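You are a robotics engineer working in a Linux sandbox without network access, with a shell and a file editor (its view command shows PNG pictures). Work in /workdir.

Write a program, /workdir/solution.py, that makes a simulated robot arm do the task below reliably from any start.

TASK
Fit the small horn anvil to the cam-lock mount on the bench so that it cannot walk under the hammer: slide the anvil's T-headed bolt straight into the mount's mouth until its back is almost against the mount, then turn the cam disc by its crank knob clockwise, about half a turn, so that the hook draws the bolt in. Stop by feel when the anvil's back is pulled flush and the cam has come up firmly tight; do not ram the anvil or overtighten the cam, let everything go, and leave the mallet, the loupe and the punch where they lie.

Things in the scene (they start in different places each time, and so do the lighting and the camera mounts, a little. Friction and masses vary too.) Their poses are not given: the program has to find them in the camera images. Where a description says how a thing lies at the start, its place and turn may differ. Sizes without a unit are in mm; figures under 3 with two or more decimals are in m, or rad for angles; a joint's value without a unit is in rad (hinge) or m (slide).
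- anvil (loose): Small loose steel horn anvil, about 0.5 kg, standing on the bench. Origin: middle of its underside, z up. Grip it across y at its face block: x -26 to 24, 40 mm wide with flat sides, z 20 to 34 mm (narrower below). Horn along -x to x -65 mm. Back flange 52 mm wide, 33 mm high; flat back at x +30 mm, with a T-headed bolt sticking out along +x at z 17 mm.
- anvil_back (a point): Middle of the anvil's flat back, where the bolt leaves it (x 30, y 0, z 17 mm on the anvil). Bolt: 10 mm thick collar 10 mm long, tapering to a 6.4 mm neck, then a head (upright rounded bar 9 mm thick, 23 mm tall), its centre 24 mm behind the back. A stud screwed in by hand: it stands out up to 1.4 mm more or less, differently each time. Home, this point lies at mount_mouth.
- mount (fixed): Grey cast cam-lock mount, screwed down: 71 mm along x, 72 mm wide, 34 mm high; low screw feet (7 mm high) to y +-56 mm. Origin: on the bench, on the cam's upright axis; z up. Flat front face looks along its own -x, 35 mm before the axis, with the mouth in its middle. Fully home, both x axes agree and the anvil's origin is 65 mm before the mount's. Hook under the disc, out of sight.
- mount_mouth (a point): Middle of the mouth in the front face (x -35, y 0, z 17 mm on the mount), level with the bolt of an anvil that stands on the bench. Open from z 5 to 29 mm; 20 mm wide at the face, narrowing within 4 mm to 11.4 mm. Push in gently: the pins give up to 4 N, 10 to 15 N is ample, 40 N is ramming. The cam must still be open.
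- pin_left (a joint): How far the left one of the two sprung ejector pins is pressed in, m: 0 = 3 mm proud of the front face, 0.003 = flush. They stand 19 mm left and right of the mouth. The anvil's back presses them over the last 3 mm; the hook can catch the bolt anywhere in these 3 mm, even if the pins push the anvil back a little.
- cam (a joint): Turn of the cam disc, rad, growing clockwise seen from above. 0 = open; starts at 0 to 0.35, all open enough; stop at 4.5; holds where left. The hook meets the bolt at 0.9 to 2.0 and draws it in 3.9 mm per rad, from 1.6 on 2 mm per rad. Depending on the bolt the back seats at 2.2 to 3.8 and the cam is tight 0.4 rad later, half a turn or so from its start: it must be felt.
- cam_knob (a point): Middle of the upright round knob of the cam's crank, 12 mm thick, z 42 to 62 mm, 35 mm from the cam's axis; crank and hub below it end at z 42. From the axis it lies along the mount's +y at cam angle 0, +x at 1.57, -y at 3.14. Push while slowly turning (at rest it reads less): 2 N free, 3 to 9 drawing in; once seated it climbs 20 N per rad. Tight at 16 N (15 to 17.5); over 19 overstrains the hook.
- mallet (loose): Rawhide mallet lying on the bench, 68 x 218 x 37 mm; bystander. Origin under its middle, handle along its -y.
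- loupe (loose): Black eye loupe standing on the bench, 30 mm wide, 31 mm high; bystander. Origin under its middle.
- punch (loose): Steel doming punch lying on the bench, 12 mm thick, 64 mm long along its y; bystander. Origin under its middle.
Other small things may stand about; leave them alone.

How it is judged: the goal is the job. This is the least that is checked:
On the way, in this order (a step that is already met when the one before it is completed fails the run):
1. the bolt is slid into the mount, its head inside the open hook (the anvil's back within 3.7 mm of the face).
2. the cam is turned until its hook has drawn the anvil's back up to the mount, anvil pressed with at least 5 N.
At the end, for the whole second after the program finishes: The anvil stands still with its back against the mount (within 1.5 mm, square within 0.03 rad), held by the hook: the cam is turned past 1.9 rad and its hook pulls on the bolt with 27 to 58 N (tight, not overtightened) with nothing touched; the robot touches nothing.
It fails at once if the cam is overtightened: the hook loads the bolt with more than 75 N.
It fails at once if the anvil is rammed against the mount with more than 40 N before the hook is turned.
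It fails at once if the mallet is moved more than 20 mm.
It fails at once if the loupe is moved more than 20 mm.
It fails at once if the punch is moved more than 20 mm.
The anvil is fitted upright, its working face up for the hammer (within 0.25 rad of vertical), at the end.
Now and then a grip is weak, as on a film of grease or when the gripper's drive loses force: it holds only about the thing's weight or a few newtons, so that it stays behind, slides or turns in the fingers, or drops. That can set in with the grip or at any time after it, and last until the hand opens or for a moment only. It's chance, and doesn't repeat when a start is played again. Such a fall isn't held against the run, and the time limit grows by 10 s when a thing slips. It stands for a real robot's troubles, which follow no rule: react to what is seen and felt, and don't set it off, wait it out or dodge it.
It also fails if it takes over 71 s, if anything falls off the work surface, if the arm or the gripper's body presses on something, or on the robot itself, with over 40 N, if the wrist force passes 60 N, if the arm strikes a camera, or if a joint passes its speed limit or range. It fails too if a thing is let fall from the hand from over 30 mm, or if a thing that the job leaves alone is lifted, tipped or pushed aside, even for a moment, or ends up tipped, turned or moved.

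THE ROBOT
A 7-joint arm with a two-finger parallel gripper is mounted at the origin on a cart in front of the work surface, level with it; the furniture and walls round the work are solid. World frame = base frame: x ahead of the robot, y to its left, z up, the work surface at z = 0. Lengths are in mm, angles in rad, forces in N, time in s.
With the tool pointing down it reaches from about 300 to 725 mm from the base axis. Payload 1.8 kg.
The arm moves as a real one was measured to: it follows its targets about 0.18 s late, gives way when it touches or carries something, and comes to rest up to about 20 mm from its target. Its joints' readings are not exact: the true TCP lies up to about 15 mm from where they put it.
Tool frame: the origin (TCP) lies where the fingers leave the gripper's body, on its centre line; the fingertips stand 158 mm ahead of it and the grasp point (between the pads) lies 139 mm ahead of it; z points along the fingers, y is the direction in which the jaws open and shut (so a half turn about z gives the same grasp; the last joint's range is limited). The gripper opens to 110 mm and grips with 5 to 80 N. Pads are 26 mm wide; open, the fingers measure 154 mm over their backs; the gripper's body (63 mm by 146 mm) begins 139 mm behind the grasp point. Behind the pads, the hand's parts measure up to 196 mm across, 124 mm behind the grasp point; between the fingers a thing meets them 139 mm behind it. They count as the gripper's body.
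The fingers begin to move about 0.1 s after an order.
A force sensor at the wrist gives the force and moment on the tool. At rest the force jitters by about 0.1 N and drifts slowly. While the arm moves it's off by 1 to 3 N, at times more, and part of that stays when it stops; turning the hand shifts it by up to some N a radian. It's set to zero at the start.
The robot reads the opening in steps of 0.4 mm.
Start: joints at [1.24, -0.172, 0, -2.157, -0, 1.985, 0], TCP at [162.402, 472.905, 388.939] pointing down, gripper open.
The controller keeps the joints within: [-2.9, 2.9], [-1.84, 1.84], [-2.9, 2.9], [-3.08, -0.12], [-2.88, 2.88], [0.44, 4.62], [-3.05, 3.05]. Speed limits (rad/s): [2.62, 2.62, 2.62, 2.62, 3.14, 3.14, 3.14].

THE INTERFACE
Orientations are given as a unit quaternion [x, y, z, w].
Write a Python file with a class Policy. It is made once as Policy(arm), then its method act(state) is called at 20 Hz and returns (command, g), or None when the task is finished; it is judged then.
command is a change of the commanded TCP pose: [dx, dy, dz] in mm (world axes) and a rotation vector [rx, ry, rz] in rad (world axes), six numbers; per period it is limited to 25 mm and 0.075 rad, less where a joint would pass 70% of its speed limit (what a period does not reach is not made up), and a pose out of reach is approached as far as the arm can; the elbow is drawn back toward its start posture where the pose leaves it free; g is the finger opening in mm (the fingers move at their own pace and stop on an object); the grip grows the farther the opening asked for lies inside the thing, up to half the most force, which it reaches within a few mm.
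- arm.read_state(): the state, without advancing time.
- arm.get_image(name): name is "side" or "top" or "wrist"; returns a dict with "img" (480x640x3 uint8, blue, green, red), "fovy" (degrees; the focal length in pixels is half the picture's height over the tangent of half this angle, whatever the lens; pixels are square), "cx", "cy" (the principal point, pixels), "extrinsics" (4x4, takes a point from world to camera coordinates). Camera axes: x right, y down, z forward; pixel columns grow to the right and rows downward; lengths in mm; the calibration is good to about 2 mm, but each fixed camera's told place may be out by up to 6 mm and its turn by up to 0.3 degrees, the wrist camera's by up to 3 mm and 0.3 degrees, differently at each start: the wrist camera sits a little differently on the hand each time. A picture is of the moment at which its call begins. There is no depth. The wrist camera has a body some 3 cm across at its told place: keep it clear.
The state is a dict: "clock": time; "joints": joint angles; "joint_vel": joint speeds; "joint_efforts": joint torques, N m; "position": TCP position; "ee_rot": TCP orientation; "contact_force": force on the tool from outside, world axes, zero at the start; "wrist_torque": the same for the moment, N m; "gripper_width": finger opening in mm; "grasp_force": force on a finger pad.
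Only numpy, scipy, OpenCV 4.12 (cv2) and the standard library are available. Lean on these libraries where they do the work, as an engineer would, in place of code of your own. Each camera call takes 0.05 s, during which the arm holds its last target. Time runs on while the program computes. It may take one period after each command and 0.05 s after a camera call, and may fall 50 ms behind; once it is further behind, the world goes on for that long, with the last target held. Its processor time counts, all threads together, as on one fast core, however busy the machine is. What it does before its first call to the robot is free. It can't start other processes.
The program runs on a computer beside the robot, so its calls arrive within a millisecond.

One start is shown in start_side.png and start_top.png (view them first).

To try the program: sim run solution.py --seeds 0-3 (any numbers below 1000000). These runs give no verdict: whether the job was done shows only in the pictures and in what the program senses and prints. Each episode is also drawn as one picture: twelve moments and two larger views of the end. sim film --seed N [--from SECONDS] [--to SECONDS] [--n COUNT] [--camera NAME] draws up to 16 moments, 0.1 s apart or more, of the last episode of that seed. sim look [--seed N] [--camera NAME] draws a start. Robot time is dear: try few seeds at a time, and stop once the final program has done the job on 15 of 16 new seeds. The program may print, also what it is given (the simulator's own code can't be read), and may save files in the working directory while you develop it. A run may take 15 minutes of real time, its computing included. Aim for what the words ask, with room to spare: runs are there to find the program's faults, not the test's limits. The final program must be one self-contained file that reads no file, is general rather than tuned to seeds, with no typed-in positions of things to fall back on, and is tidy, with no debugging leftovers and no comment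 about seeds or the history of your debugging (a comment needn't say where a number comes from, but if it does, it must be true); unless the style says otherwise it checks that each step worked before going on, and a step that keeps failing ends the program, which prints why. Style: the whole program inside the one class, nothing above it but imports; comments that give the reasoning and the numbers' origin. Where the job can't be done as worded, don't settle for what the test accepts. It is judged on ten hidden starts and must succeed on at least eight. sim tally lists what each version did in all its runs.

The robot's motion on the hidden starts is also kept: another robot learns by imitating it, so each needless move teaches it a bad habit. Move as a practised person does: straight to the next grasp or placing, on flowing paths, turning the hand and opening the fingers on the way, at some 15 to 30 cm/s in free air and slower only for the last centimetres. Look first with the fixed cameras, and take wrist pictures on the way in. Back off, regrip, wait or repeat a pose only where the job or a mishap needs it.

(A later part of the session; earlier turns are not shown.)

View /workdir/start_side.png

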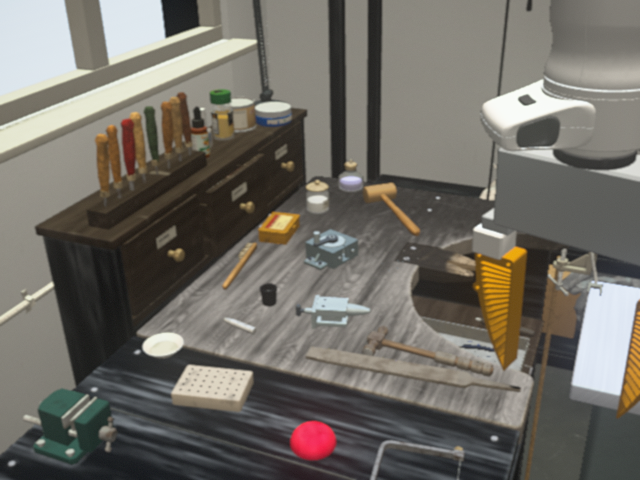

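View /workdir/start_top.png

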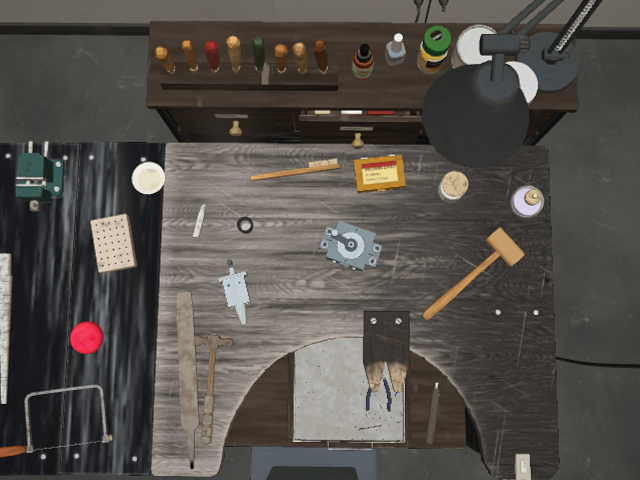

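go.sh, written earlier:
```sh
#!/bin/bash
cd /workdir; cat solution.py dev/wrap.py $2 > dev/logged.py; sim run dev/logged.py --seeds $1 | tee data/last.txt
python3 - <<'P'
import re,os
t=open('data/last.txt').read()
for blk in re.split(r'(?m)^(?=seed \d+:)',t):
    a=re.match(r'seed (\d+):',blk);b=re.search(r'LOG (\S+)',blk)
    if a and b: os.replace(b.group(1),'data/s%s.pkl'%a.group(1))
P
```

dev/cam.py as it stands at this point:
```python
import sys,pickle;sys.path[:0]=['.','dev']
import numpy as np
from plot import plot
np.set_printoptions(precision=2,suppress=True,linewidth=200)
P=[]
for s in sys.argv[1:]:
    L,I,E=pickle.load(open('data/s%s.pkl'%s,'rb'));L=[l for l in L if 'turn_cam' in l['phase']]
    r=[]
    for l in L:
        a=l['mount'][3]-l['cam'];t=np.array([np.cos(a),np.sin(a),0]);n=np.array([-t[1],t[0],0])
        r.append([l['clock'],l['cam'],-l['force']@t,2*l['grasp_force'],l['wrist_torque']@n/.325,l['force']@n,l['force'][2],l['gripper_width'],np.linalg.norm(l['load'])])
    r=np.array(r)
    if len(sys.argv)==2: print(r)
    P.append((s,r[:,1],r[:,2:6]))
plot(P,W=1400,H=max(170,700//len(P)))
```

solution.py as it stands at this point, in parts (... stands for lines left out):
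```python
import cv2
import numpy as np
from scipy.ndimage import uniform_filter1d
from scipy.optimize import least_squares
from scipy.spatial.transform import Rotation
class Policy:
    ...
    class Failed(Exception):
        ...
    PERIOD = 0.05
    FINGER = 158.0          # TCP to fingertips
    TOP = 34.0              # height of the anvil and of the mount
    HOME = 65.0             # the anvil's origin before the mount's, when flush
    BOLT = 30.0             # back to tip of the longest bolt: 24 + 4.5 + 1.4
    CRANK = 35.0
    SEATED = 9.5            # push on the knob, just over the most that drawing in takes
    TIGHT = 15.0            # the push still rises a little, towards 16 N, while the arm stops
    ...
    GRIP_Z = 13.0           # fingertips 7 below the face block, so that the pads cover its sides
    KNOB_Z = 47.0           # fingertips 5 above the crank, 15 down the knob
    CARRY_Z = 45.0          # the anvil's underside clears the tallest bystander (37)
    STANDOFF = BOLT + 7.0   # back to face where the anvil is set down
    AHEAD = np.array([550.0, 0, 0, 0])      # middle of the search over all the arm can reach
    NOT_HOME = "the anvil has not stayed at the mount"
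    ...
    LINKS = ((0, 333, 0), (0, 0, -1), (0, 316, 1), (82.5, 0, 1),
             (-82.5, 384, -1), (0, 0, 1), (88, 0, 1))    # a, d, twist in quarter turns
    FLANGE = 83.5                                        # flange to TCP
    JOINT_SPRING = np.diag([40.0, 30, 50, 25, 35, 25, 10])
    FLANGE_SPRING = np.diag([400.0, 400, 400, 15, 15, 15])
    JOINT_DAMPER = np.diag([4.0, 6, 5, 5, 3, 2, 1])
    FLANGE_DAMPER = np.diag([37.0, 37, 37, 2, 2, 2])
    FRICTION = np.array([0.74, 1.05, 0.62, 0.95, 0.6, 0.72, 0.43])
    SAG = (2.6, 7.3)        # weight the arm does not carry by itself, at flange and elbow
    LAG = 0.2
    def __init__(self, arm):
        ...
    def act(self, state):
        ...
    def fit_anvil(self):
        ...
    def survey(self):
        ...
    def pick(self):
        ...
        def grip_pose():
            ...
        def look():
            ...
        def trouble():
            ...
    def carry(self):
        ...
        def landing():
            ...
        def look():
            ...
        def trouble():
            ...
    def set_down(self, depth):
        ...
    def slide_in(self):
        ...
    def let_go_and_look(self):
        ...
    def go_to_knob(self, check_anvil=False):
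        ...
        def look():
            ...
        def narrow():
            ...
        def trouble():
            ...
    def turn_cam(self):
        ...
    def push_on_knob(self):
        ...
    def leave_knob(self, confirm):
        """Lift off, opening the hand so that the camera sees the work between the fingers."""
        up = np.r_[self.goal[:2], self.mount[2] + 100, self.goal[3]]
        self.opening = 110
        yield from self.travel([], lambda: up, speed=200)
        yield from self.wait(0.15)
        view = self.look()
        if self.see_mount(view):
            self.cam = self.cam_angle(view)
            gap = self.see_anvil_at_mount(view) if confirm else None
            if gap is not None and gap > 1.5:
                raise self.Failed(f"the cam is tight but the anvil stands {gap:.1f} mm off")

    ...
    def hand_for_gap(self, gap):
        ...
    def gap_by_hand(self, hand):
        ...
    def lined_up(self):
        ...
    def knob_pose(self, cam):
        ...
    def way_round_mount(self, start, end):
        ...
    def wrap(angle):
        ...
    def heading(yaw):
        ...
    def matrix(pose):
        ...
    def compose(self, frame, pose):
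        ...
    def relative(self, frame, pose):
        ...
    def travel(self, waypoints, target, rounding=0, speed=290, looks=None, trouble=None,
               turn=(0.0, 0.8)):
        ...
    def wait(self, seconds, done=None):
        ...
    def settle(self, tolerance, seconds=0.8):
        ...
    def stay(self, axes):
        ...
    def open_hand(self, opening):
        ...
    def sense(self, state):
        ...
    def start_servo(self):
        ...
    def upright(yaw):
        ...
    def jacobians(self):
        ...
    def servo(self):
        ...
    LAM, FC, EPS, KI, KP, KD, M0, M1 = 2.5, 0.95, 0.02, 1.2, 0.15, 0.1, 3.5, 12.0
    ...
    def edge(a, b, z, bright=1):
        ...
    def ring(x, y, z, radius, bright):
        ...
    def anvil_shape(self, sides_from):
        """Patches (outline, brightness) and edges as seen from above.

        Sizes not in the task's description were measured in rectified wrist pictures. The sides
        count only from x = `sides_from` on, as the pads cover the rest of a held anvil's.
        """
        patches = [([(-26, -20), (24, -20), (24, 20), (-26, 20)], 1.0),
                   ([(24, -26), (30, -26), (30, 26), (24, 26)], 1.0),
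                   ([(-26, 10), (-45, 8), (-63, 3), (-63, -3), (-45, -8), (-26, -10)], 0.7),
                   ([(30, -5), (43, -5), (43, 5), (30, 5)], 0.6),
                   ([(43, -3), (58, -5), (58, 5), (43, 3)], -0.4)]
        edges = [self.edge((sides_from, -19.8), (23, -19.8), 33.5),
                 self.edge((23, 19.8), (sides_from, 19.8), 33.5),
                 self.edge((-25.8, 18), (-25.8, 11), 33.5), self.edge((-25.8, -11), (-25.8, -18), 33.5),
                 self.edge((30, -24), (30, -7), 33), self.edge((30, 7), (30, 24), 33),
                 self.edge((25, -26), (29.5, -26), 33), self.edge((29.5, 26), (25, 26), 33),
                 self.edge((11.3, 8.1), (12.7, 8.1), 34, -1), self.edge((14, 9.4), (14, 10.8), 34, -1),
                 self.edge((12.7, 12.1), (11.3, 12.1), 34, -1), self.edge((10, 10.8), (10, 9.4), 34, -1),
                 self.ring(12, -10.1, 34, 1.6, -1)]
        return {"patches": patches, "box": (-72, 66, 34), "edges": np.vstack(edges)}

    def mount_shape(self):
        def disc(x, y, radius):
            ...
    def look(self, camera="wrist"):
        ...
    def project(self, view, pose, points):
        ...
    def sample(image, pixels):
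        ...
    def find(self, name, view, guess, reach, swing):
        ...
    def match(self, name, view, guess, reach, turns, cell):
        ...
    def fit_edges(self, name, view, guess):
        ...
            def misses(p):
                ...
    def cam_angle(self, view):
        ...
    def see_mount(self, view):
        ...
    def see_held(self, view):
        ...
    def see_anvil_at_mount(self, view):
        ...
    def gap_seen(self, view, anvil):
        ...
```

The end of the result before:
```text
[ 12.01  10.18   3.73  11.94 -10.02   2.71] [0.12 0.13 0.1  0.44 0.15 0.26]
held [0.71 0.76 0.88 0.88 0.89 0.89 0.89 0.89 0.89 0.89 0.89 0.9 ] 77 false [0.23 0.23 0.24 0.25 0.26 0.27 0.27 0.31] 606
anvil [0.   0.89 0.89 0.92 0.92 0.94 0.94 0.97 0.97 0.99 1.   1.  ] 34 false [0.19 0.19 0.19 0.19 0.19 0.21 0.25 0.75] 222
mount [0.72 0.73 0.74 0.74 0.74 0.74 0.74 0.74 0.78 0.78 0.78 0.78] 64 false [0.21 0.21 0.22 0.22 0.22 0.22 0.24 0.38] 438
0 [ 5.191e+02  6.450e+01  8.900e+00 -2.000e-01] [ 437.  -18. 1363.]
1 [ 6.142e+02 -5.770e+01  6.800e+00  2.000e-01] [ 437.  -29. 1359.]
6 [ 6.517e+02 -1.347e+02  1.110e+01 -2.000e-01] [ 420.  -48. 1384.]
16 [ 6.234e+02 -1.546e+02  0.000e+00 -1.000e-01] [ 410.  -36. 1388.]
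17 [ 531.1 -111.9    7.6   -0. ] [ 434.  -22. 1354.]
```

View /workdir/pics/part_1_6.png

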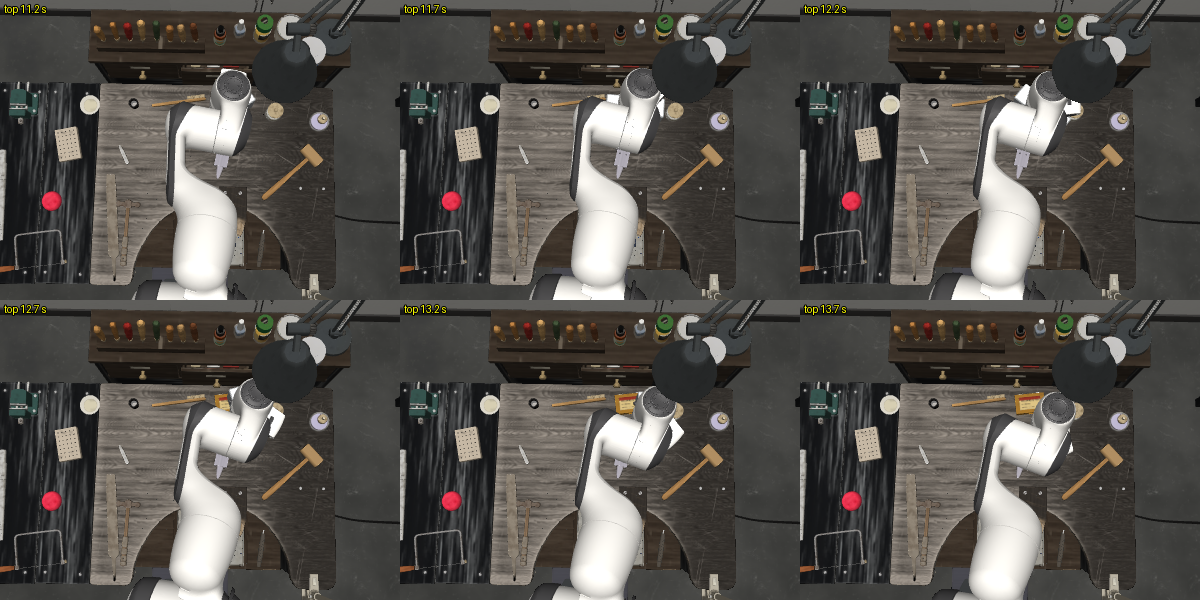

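```bash
cd /workdir; sed -i 's/self.mount\[2\] + 100/self.mount[2] + 82/' solution.py; for s in 16 31 5 27; do dev/go.sh $s; done 2>&1 | grep -v "^1 run\|drawn\|printed"; python3 dev/cam.py 16 31 5 27
```

View /workdir/m.png

```text
seed 16: ran (17.4 s, 0.3 s of it while the program computed)
  peaks (forces smoothed over 0.04 s; joint_speed as a share of its limit): {'wrist_N': 13.61, 'joint_speed': 0.44}
    7.70 gap 1.42  yaw 0.000 cam 0.04
    8.20 gap 1.25  yaw 0.006 cam 0.02
    16.00 gap 0.14  yaw -0.003 cam 4.10
    seat 3.64 peak 13.8 LOG data/r_1799219752131.pkl t=16.0
seed 31: ran (15.88 s, 0.33 s of it while the program computed)
  peaks (forces smoothed over 0.04 s; joint_speed as a share of its limit): {'wrist_N': 16.2, 'joint_speed': 0.42}
    7.13 gap 1.04  yaw 0.000 cam 0.28
    7.63 gap 0.98  yaw 0.003 cam 0.34
    14.48 gap 0.11  yaw -0.001 cam 3.24
    seat 2.94 peak 16.2 LOG data/r_1799219773591.pkl t=14.5
seed 5: ran (16.64 s, 0.29 s of it while the program computed)
  peaks (forces smoothed over 0.04 s; joint_speed as a share of its limit): {'wrist_N': 15.36, 'joint_speed': 0.42}
    7.54 gap 1.03  yaw -0.002 cam 0.16
    8.04 gap 1.04  yaw -0.001 cam 0.20
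    15.24 gap 0.05  yaw -0.003 cam 3.56
    seat 3.21 peak 15.5 LOG data/r_1799219797501.pkl t=15.2
seed 27: ran (20.47 s, 1.32 s of it while the program computed)
  peaks (forces smoothed over 0.04 s; joint_speed as a share of its limit): {'wrist_N': 18.29, 'joint_speed': 0.49}
    Taking a new grip: the anvil has left the hand
    Taking a new grip: the bench was not felt under the anvil
    Taking a new grip: the wrist camera does not show the anvil
    Taking a new grip: the fingers met something on the way down
    Stopped: the bolt could not be put into the mount: the fingers met something on the way down
    seat inf peak 0.0 LOG data/r_1799219832539.pkl t=19.1
Traceback (most recent call last):
  File "/workdir/dev/cam.py", line 14, in <module>
    P.append((s,r[:,1],r[:,2:6]))
                ~^^^^^
IndexError: too many indices for array: array is 1-dimensional, but 2 were indexed
```

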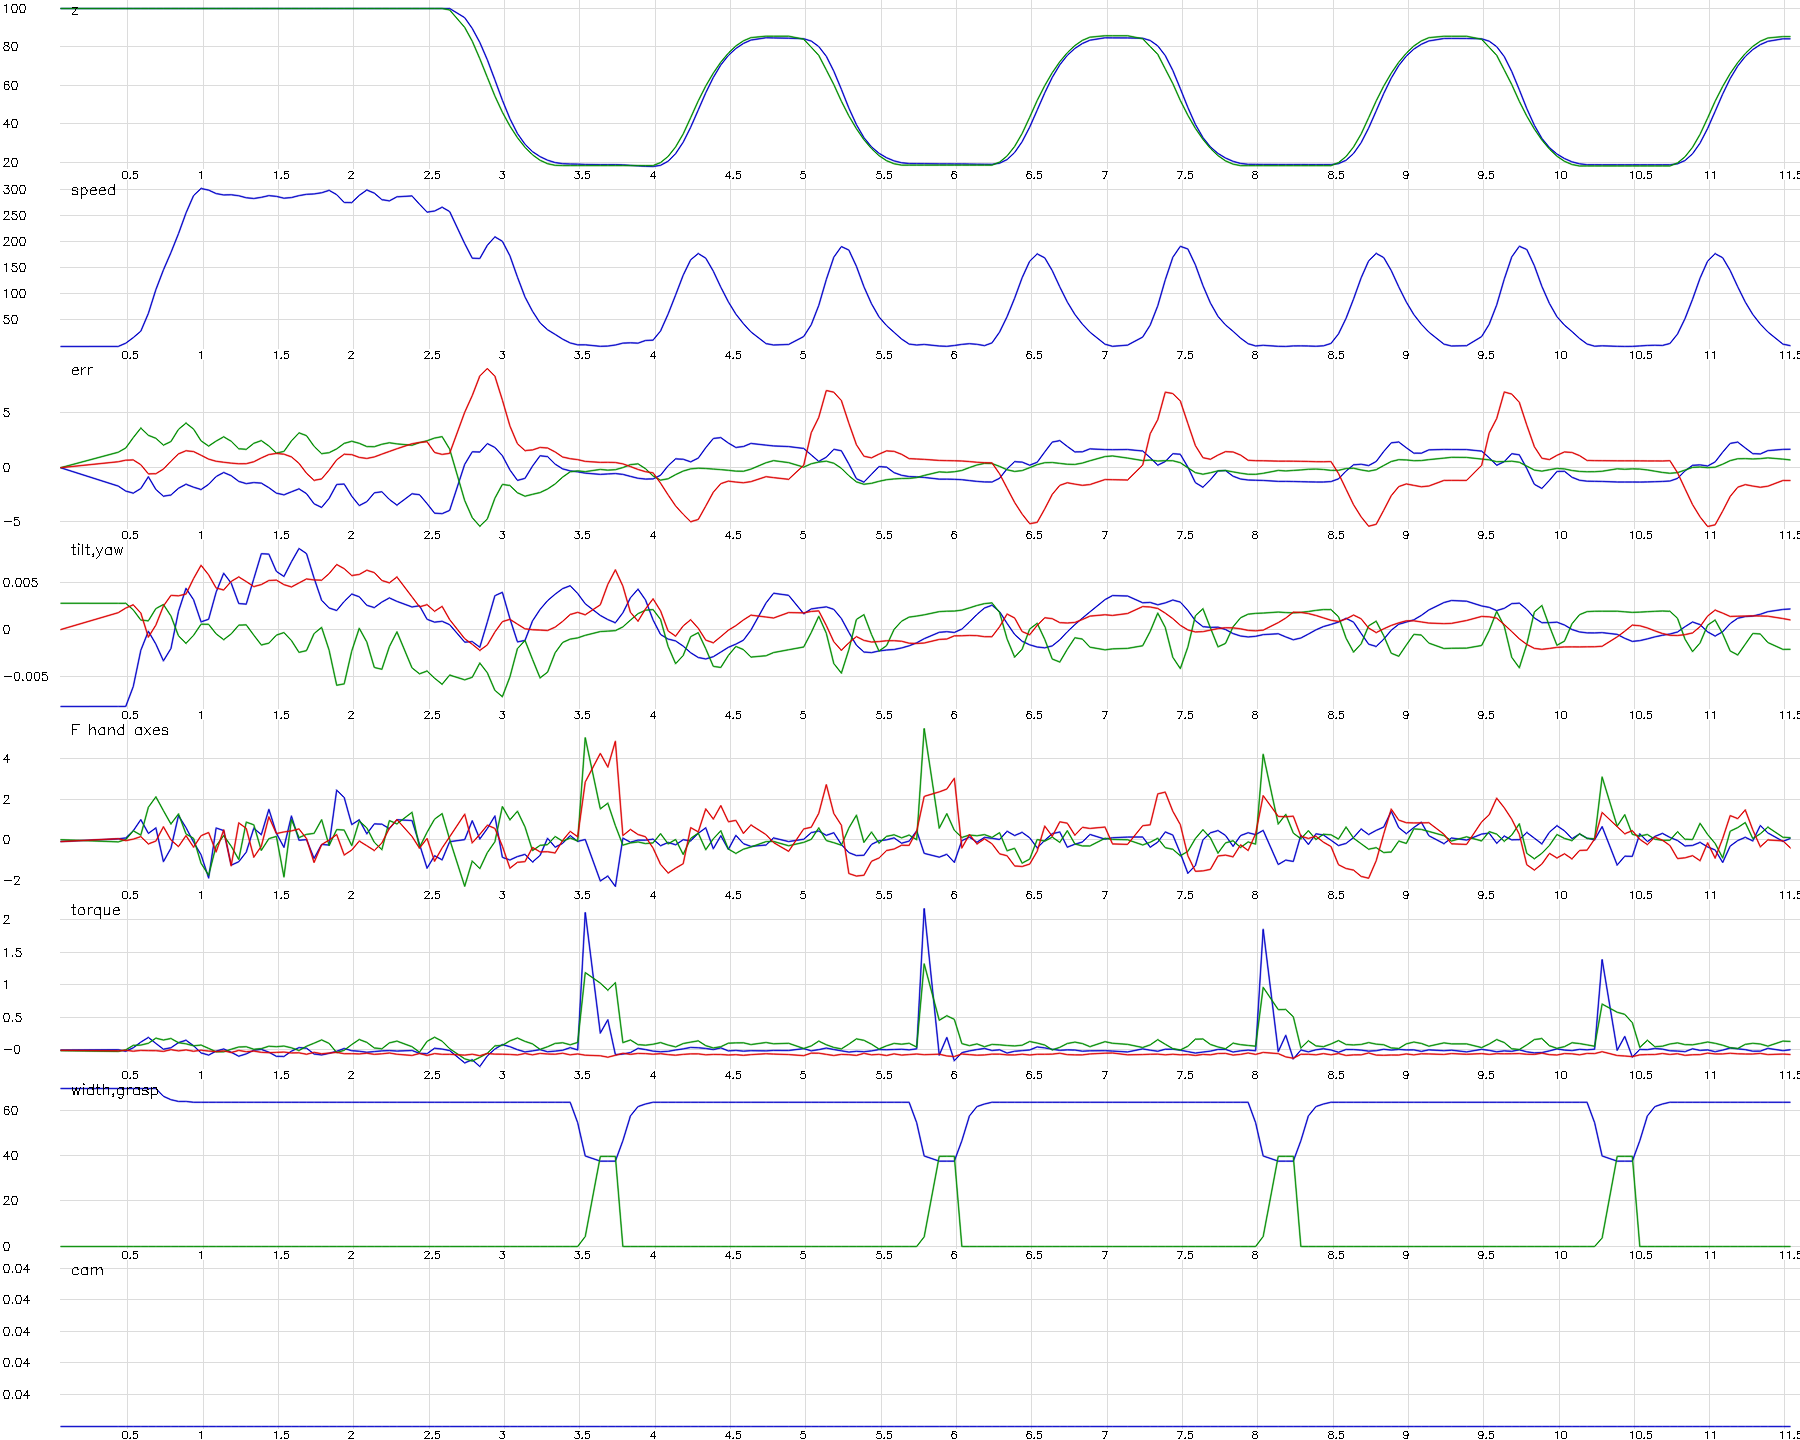

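```bash
cd /workdir; python3 dev/show.py 27
```

View /workdir/m.png

View /workdir/m2.png

```text
0.42 pick/travel [162.17 472.24 226.4    1.24] held [0. 0. 0. 0.]
3.32 pick/settle/wait [659.25 128.96  23.35  -0.08] held [0. 0. 0. 0.]
3.47 pick/wait [659.38 129.78  18.33  -0.09] held [0. 0. 0. 0.]
3.77 carry/travel [658.96 132.19  17.67  -0.08] held [ -0.94   0.   -14.64   0.  ]
4.17 let_go_and_look/open_hand/wait [659.6  130.3   45.56  -0.06] held [ -0.94   0.   -14.64   0.  ]
4.42 let_go_and_look/travel [644.22 139.85  64.02  -0.04] held [ -0.94   0.   -14.64   0.  ]
4.82 let_go_and_look/wait [644.09 138.25  75.1   -0.05] held [ -0.94   0.   -14.64   0.  ]
5.02 let_go_and_look [645.82 140.    83.03  -0.05] held [ -0.94   0.   -14.64   0.  ]
5.07 pick/travel [645.68 139.46  82.74  -0.05] held [ -0.94   0.   -14.64   0.  ]
5.82 pick/settle/wait [657.48 130.36  21.17  -0.07] held [ -0.94   0.   -14.64   0.  ]
5.92 pick/wait [658.53 129.91  17.94  -0.07] held [ -0.94   0.   -14.64   0.  ]
6.22 carry/travel [658.21 130.65  17.01  -0.07] held [ -0.28   0.   -13.94  -0.  ]
8.82 carry/set_down [413.46 -25.29  19.43   0.27] held [  0.01   0.18 -13.22   0.  ]
9.92 let_go_and_look/set_down [414.21 -24.9    5.73   0.27] held [  0.01   0.18 -13.22   0.  ]
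10.07 let_go_and_look/open_hand/wait [414.3  -25.     3.54   0.27] held [  0.01   0.18 -13.22   0.  ]
10.27 let_go_and_look/travel [414.09 -24.82   0.16   0.27] held [  0.01   0.18 -13.22   0.  ]
11.07 let_go_and_look/wait [416.81 -23.19  76.62   0.27] held [  0.01   0.18 -13.22   0.  ]
11.27 let_go_and_look/travel [416.84 -23.37  81.74   0.27] held [  0.01   0.18 -13.22   0.  ]
11.89 let_go_and_look/wait [415.28 -23.33 135.7    0.27] held [  0.01   0.18 -13.22   0.  ]
12.24 let_go_and_look [415.53 -23.96 142.51   0.27] held [  0.01   0.18 -13.22   0.  ]
12.46 pick/travel [415.52 -24.12 142.51   0.27] held [  0.01   0.18 -13.22   0.  ]
15.11 let_go_and_look/travel [ 688.48 -380.72   84.15   -2.48] held [  0.01   0.18 -13.22   0.  ]
15.66 let_go_and_look/wait [ 696.9  -381.09   83.9    -2.47] held [  0.01   0.18 -13.22   0.  ]
15.86 let_go_and_look/travel [ 696.14 -380.54   88.29   -2.47] held [  0.01   0.18 -13.22   0.  ]
16.50 let_go_and_look/wait [ 694.93 -378.41  138.8    -2.47] held [  0.01   0.18 -13.22   0.  ]
16.85 let_go_and_look [ 693.39 -380.57  144.21   -2.47] held [  0.01   0.18 -13.22   0.  ]
17.05 pick/travel [ 692.03 -380.43  142.05   -2.47] held [  0.01   0.18 -13.22   0.  ]
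17.95 let_go_and_look/travel [ 788.47 -286.93  121.17   -1.69] held [  0.01   0.18 -13.22   0.  ]
18.00 let_go_and_look/wait [ 787.99 -290.81  122.18   -1.64] held [  0.01   0.18 -13.22   0.  ]
18.20 let_go_and_look/travel [ 785.92 -295.31  122.37   -1.55] held [  0.01   0.18 -13.22   0.  ]
18.52 let_go_and_look/wait [ 762.47 -269.93  121.74   -1.55] held [  0.01   0.18 -13.22   0.  ]
18.85 let_go_and_look [ 764.83 -271.18  136.9    -1.55] held [  0.01   0.18 -13.22   0.  ]
19.07  [ 765.31 -271.28  136.76   -1.55] held [  0.01   0.18 -13.22   0.  ]
  2.52 im1 anvil [652.59 143.04  13.67] 0.024 share 0.06 moved [-1.    0.64 13.67]
  2.52 im1 anvil [660.99 132.12   6.67] -0.083 share 1.00 moved [0.55 0.64 6.67]
  2.87 im2 anvil [659.36 131.13   3.5 ] -0.087 share 0.94 moved [-1.63 -0.99 -3.17]
  3.77 im3 held [657.85 130.9    3.05] -0.084 share 0.95 moved [-1.61 -1.35 -0.45]
  5.02 im4 mount [508.98   8.89  -3.69] 0.265 share 0.00 moved [-0.01  0.89 -3.69]
  5.02 im4 mount [510.71 -10.91  -6.03] 0.121 share 0.00 moved [ 1.86  2.57 -6.03]
  5.02 im4 anvil [659.23 130.19   3.29] -0.075 share 0.97 moved [-0.36 -0.1  -0.21]
  5.17 im5 anvil [659.29 130.27   3.2 ] -0.074 share 0.97 moved [ 0.06  0.08 -0.08]
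  5.32 im6 anvil [659.29 130.15   3.35] -0.075 share 1.00 moved [-0.   -0.12  0.14]
  6.22 im7 held [657.9  130.68   3.07] -0.073 share 0.95 moved [-1.43 -0.02 -0.27]
  8.12 im8 held [423.    74.71  42.46] 0.196 share 0.97 moved [0.32 0.13 0.66]
  8.12 im8 mount [512.11   8.01   5.82] 0.271 share 0.00 moved [3.12 0.01 5.82]
  8.12 im8 mount [513.38   3.46   6.16] 0.270 share 0.88 moved [-0.47  1.91  6.16]
  8.42 im9 held [416.15  10.65  43.62] 0.250 share 0.95 moved [-0.08  0.1   0.06]
  8.42 im9 mount [512.59   2.92   5.61] 0.271 share 0.90 moved [-0.79 -0.54 -0.56]
  11.27 im10 mount [512.23   1.48   5.03] 0.271 share 0.95 moved [-0.35 -1.44 -0.58]
  11.27 im10 anvil [416.51 -25.69  18.87] 0.307 share 0.04 moved [ 2.3  -0.79 15.53]
  11.27 im10 anvil [428.51 -33.15  30.53] 0.397 share 0.06 moved [ 1.59 -0.27 27.19]
  11.27 im10 anvil [392.55 -24.62  12.13] 1.559 share 0.00 moved [-0.24  4.55  8.79]
  11.27 im10 anvil [396.45 -25.03  19.86] 1.560 share 0.00 moved [ 5.1   1.1  16.51]
  12.09 im11 mount [512.69  -0.58   5.48] 0.271 share 0.95 moved [ 0.46 -2.06  0.45]
  12.09 im11 anvil [423.74 -26.36  25.02] 0.382 share 0.06 moved [ 9.53 -1.45 21.67]
  12.09 im11 anvil [428.4  -14.01  53.65] 0.108 share 0.12 moved [ 8.29  0.77 50.3 ]
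  12.09 im11 anvil [539.36 -62.2   12.99] 1.915 share 0.00 moved [-0.25 -3.66  9.64]
  12.09 im11 anvil [540.   -65.03 -14.69] 1.920 share 0.22 moved [  3.1   -5.21 -18.04]
  14.66 im13 anvil [ 717.26 -396.25  -46.73] -2.518 share 0.14 moved [ 12.13  -3.39 -46.73]
  14.66 im13 anvil [ 706.19 -414.03  -19.19] -2.442 share 0.00 moved [  8.26  -3.81 -19.19]
  15.01 im14 anvil [ 702.8  -393.41    7.34] -2.529 share 0.12 moved [-2.33 -0.54  7.34]
  15.01 im14 anvil [ 701.05 -411.76    4.58] -2.469 share 0.25 moved [3.35 0.57 4.58]
  15.86 im15 mount [512.69  -0.58   5.48] 0.271 share 0.00 moved [0. 0. 0.]
  15.86 im15 mount [491.11 -35.89   5.48] 0.211 share 0.00 moved [0. 0. 0.]
  15.86 im15 anvil [ 701.88 -395.61    6.37] -2.684 share 0.17 moved [-3.25 -2.74  6.37]
  15.86 im15 anvil [ 702.35 -409.53   -8.87] -2.495 share 0.19 moved [ 3.48  1.86 -8.87]
  15.86 im15 anvil [ 700.25 -416.29  -30.46] -1.735 share 0.06 moved [  6.93  -0.68 -30.46]
  15.86 im15 anvil [ 698.92 -416.22  -25.9 ] -1.747 share 0.00 moved [  5.32  -2.08 -25.9 ]
  16.70 im16 mount [512.69  -0.58   5.48] 0.271 share 0.00 moved [0. 0. 0.]
  16.70 im16 mount [491.11 -35.89   5.48] 0.211 share 0.00 moved [0. 0. 0.]
  16.70 im16 anvil [ 705.03 -394.31   -6.7 ] -2.522 share 0.14 moved [-0.1  -1.45 -6.7 ]
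  16.70 im16 anvil [ 700.39 -412.18   -1.76] -2.569 share 0.17 moved [ 0.68  1.3  -1.76]
  16.70 im16 anvil [ 701.16 -420.39   -7.01] -0.722 share 0.00 moved [ 2.63  1.28 -7.01]
  16.70 im16 anvil [ 697.08 -424.4    -5.99] -0.701 share 0.00 moved [ 1.55 -1.24 -5.99]
  18.20 im18 mount [512.69  -0.58   5.48] 0.271 share 0.00 moved [0. 0. 0.]
  18.20 im18 mount [491.11 -35.89   5.48] 0.211 share 0.00 moved [0. 0. 0.]
  18.20 im18 anvil [984.97 -15.86   0.  ] 0.229 share 0.00 moved [0. 0. 0.]
  18.20 im18 anvil [958.88 -47.98   0.  ] 0.129 share 0.00 moved [0. 0. 0.]
  18.20 im18 anvil [ 998.32 -135.04   -4.69] -2.200 share 0.00 moved [ 6.71  2.01 -4.69]
  18.20 im18 anvil [ 988.01 -145.91    9.43] -2.201 share 0.00 moved [-4.63 -7.76  9.43]
  18.72 im19 mount [512.69  -0.58   5.48] 0.271 share 0.00 moved [0. 0. 0.]
  18.72 im19 mount [491.11 -35.89   5.48] 0.211 share 0.00 moved [0. 0. 0.]
  18.72 im19 anvil [984.97 -15.86   0.  ] 0.229 share 0.00 moved [0. 0. 0.]
  18.72 im19 anvil [966.27 -53.94   0.  ] 0.329 share 0.00 moved [0. 0. 0.]
  18.72 im19 anvil [ 865.34 -216.25    0.  ] -1.342 share 0.00 moved [0. 0. 0.]
  18.72 im19 anvil [ 867.05 -222.01    0.  ] -1.282 share 0.00 moved [0. 0. 0.]
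```

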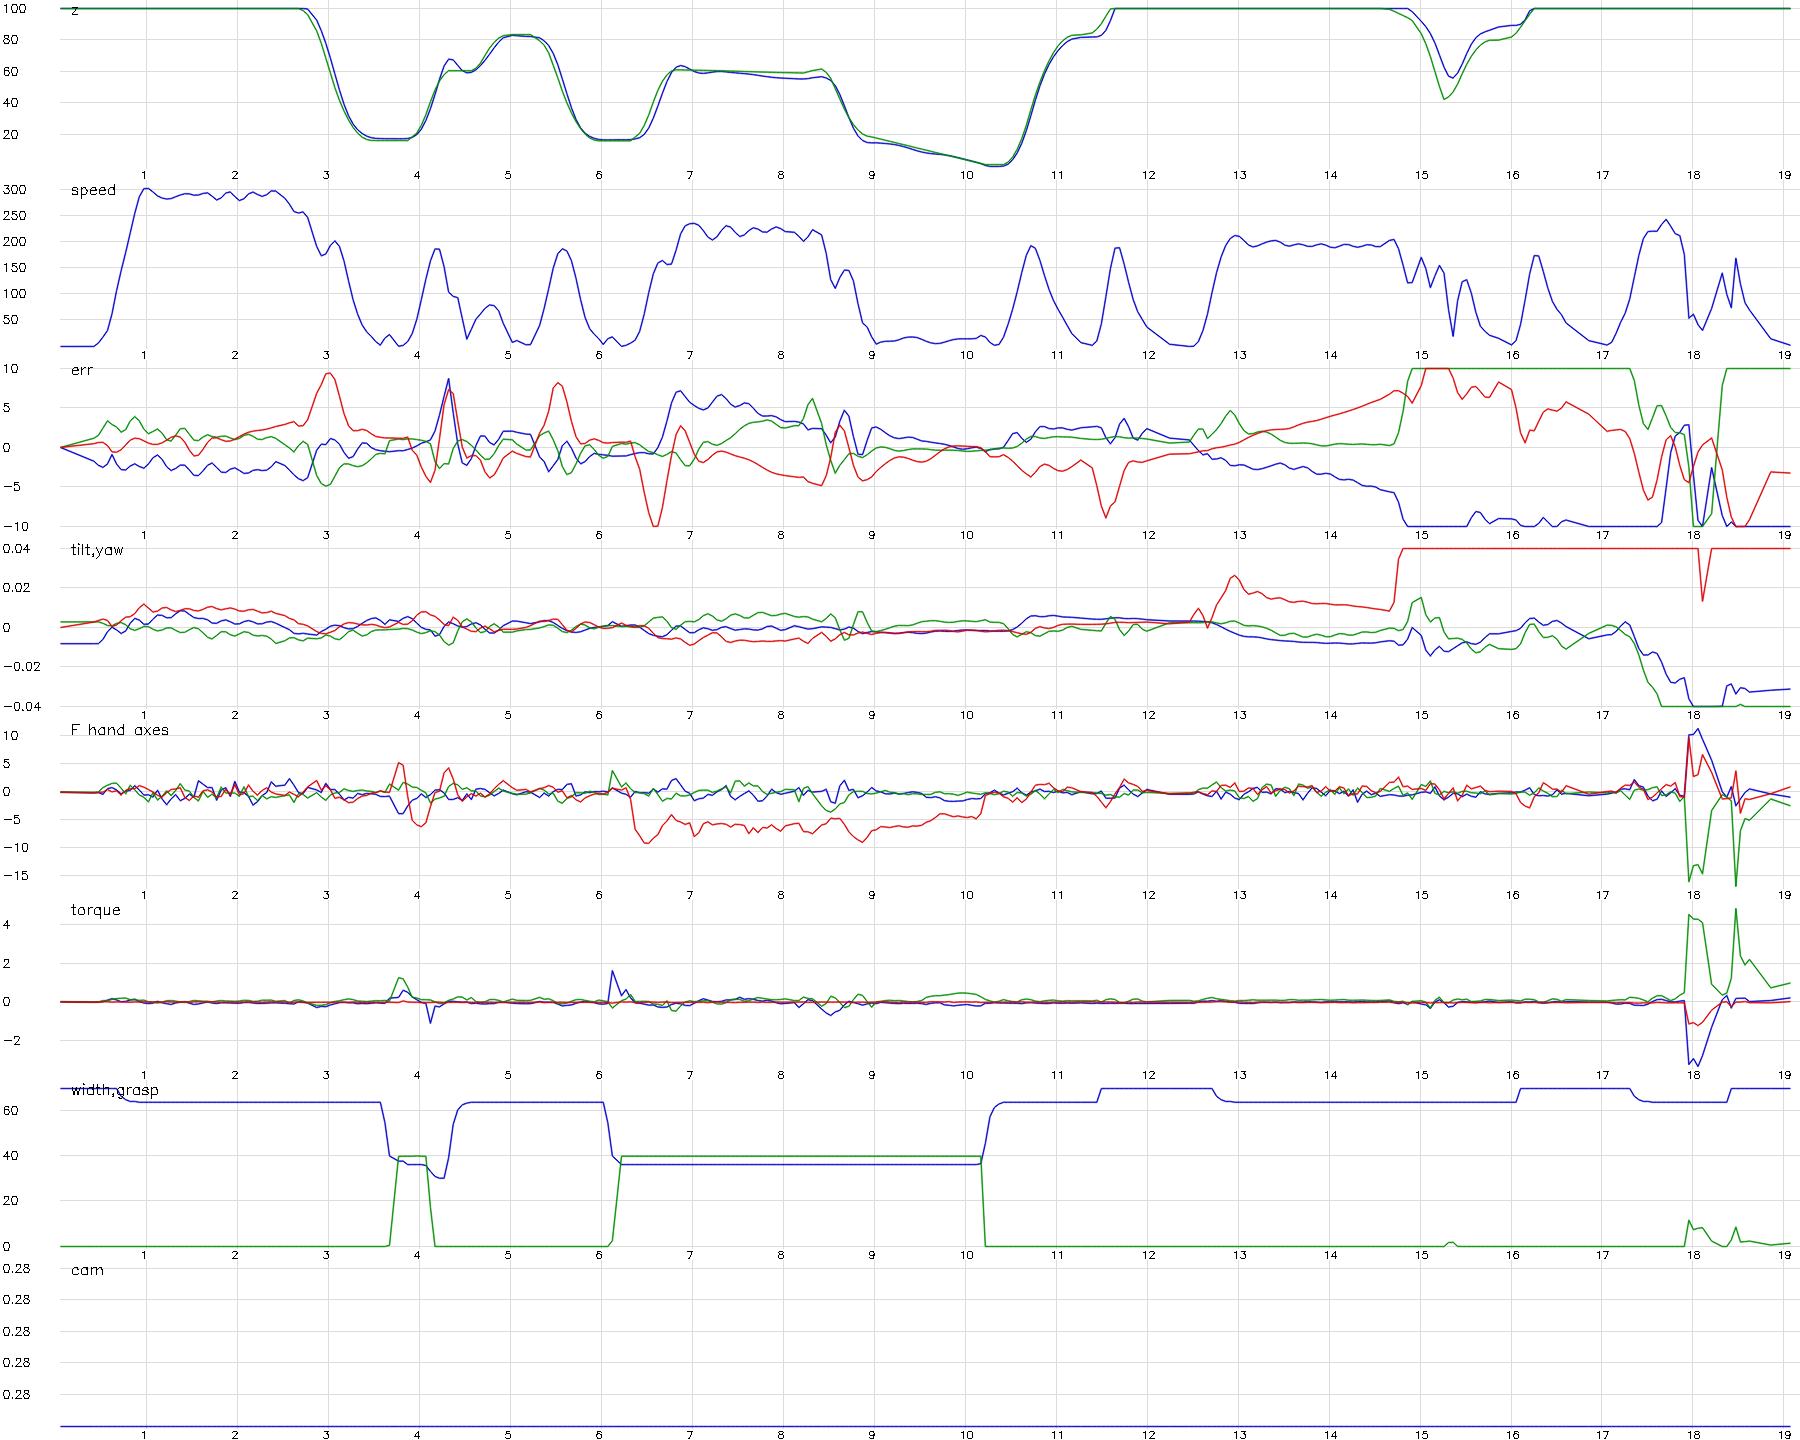

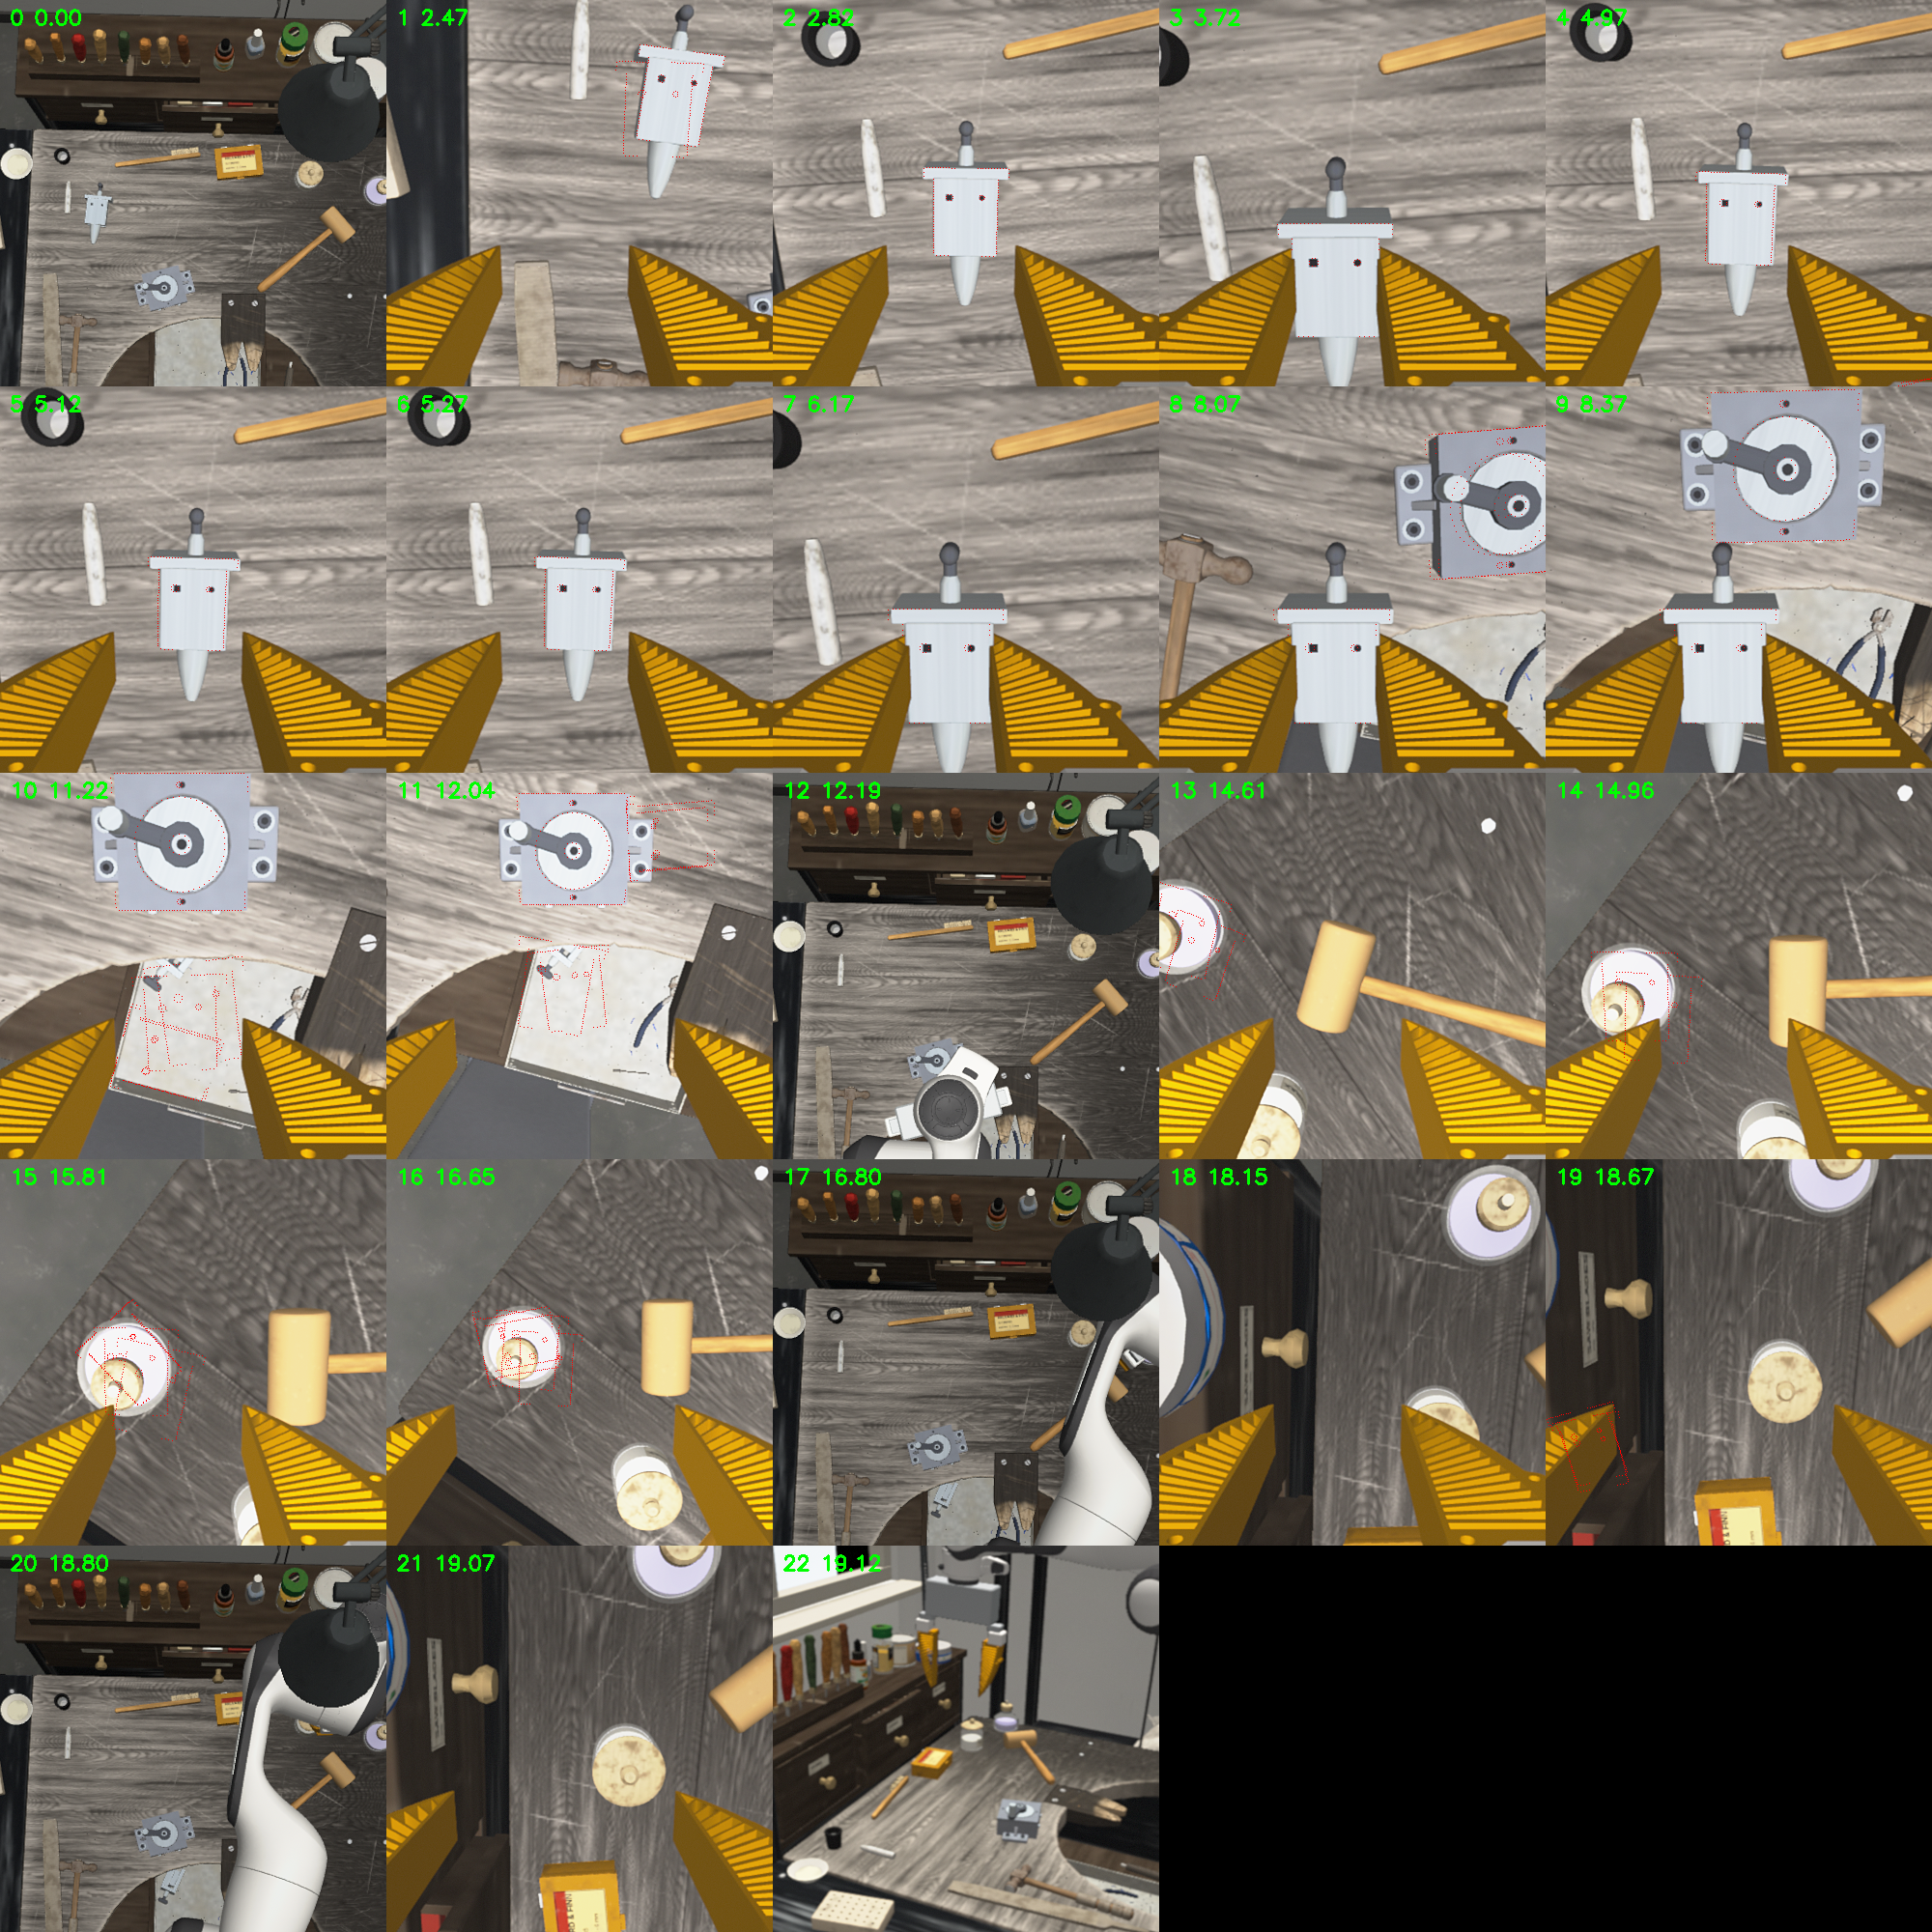

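```bash
cd /workdir; python3 - <<'E'
s=open('solution.py').read()
a=s.index("        edges = [self.edge((sides_from");b=s.index('        return {"patches": patches, "box": (-72')
s=s[:a]+'''        # The edges are rounded, so they show up to 0.5 mm inside the stated sizes.
        edges = [self.edge((sides_from, -19.5), (23, -19.5), 33.5),
                 self.edge((23, 19.5), (sides_from, 19.5), 33.5),
                 self.edge((-25.5, 18), (-25.5, 11), 33.5), self.edge((-25.5, -11), (-25.5, -18), 33.5),
                 self.edge((29.7, -24), (29.7, -7), 33), self.edge((29.7, 7), (29.7, 24), 33),
                 self.edge((24.7, -25.7), (29.3, -25.7), 33), self.edge((29.3, 25.7), (24.7, 25.7), 33),
                 self.edge((11.3, 8), (12.7, 8), 34, -1), self.edge((14, 9.3), (14, 10.7), 34, -1),
                 self.edge((12.7, 12), (11.3, 12), 34, -1), self.edge((10, 10.7), (10, 9.3), 34, -1),
                 self.ring(12, -10, 34, 1.6, -1)]
'''+s[b:]
open('solution.py','w').write(s)
E
cat > dev/zcal.py <<'E'
import sys,pickle;sys.path[:0]=['.','dev']
import numpy as np
from solution import Policy
np.set_printoptions(precision=2,suppress=True,linewidth=220)
class A:
    def read_state(s): return s.st
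    def get_image(s,n): return s.im
a=A();p=Policy(a);p.sense=lambda s:None
for s in sys.argv[1:]:
    L,I,E=pickle.load(open('data/s%s.pkl'%s,'rb'));o=[];h=[]
    for k in range(min(len(I),12)):
        m=[e for e in E if e[1]==k and e[2]=='mount' and e[5]>.6];n=[e for e in E if e[1]==k and e[2]!='mount' and e[5]>.6]
        if not n: continue
        _,a.st,a.im=I[k];v=p.look();held=a.st['grasp_force']>20;an=p.fit_edges('held' if held else 'anvil',v,n[-1][4])
        if held: h.append(p.relative(v['hand'],an[0])[2])
        if m:
            p.mount=p.fit_edges('mount',v,m[-1][4])[0]
            if an[0][2]-p.mount[2]<10: o.append('%s dz %.1f gap %.1f sh %.2f'%('H' if held else 'F',an[0][2]-p.mount[2],p.gap_seen(v,an[0]),an[1]))
    print(s,np.array(h),' | '.join(o))
E
python3 dev/zcal.py 0 1 5 6 16 17 31 27; python3 dev/cam.py 16 31 5 6
```

View /workdir/m.png

```text
0 [-10.41  -9.92  -9.69 -10.25 -11.53] H dz -1.5 gap 33.9 sh 1.00 | H dz -2.9 gap 0.0 sh 0.95 | F dz -2.5 gap 0.1 sh 1.00 | F dz -3.6 gap 0.0 sh 1.00
1 [ -9.92  -9.8   -9.74  -9.98  -9.5   -9.64 -10.4 ] H dz -0.2 gap 31.6 sh 1.00 | H dz -0.3 gap 11.0 sh 0.88 | H dz -1.1 gap 0.0 sh 1.00 | F dz -0.6 gap 0.1 sh 0.94
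5 [-13.17 -12.73 -13.11 -12.72 -13.1 ] H dz 0.6 gap 35.1 sh 1.00 | H dz -0.1 gap 0.7 sh 1.00 | F dz 0.7 gap 0.7 sh 0.92 | F dz 0.4 gap -0.3 sh 0.94
6 [-13.83 -13.54 -13.68 -13.01 -13.79] H dz 0.6 gap 35.1 sh 1.00 | H dz -0.2 gap 1.0 sh 1.00 | F dz 1.3 gap 0.8 sh 0.89 | F dz 0.2 gap -0.3 sh 0.88
16 [-10.44 -10.28 -10.05  -9.81  -9.87] H dz 1.0 gap 35.8 sh 0.94 | H dz 0.9 gap 1.1 sh 1.00 | F dz 1.2 gap 1.0 sh 0.89 | F dz 0.8 gap -0.2 sh 0.88
17 [ -9.11  -8.89  -9.01  -9.36 -10.06] H dz -1.2 gap 35.9 sh 0.56 | H dz -1.7 gap 0.4 sh 0.88 | F dz -0.1 gap 0.1 sh 0.89 | F dz 1.5 gap 0.1 sh 0.89
31 [-11.91 -11.98 -11.83 -11.56 -11.73] H dz -0.3 gap 35.4 sh 0.88 | H dz -0.4 gap 0.7 sh 1.00 | F dz 0.6 gap 0.7 sh 0.89 | F dz 1.0 gap -0.2 sh 1.00
27 [-12.24 -11.42 -11.13 -10.86]
```

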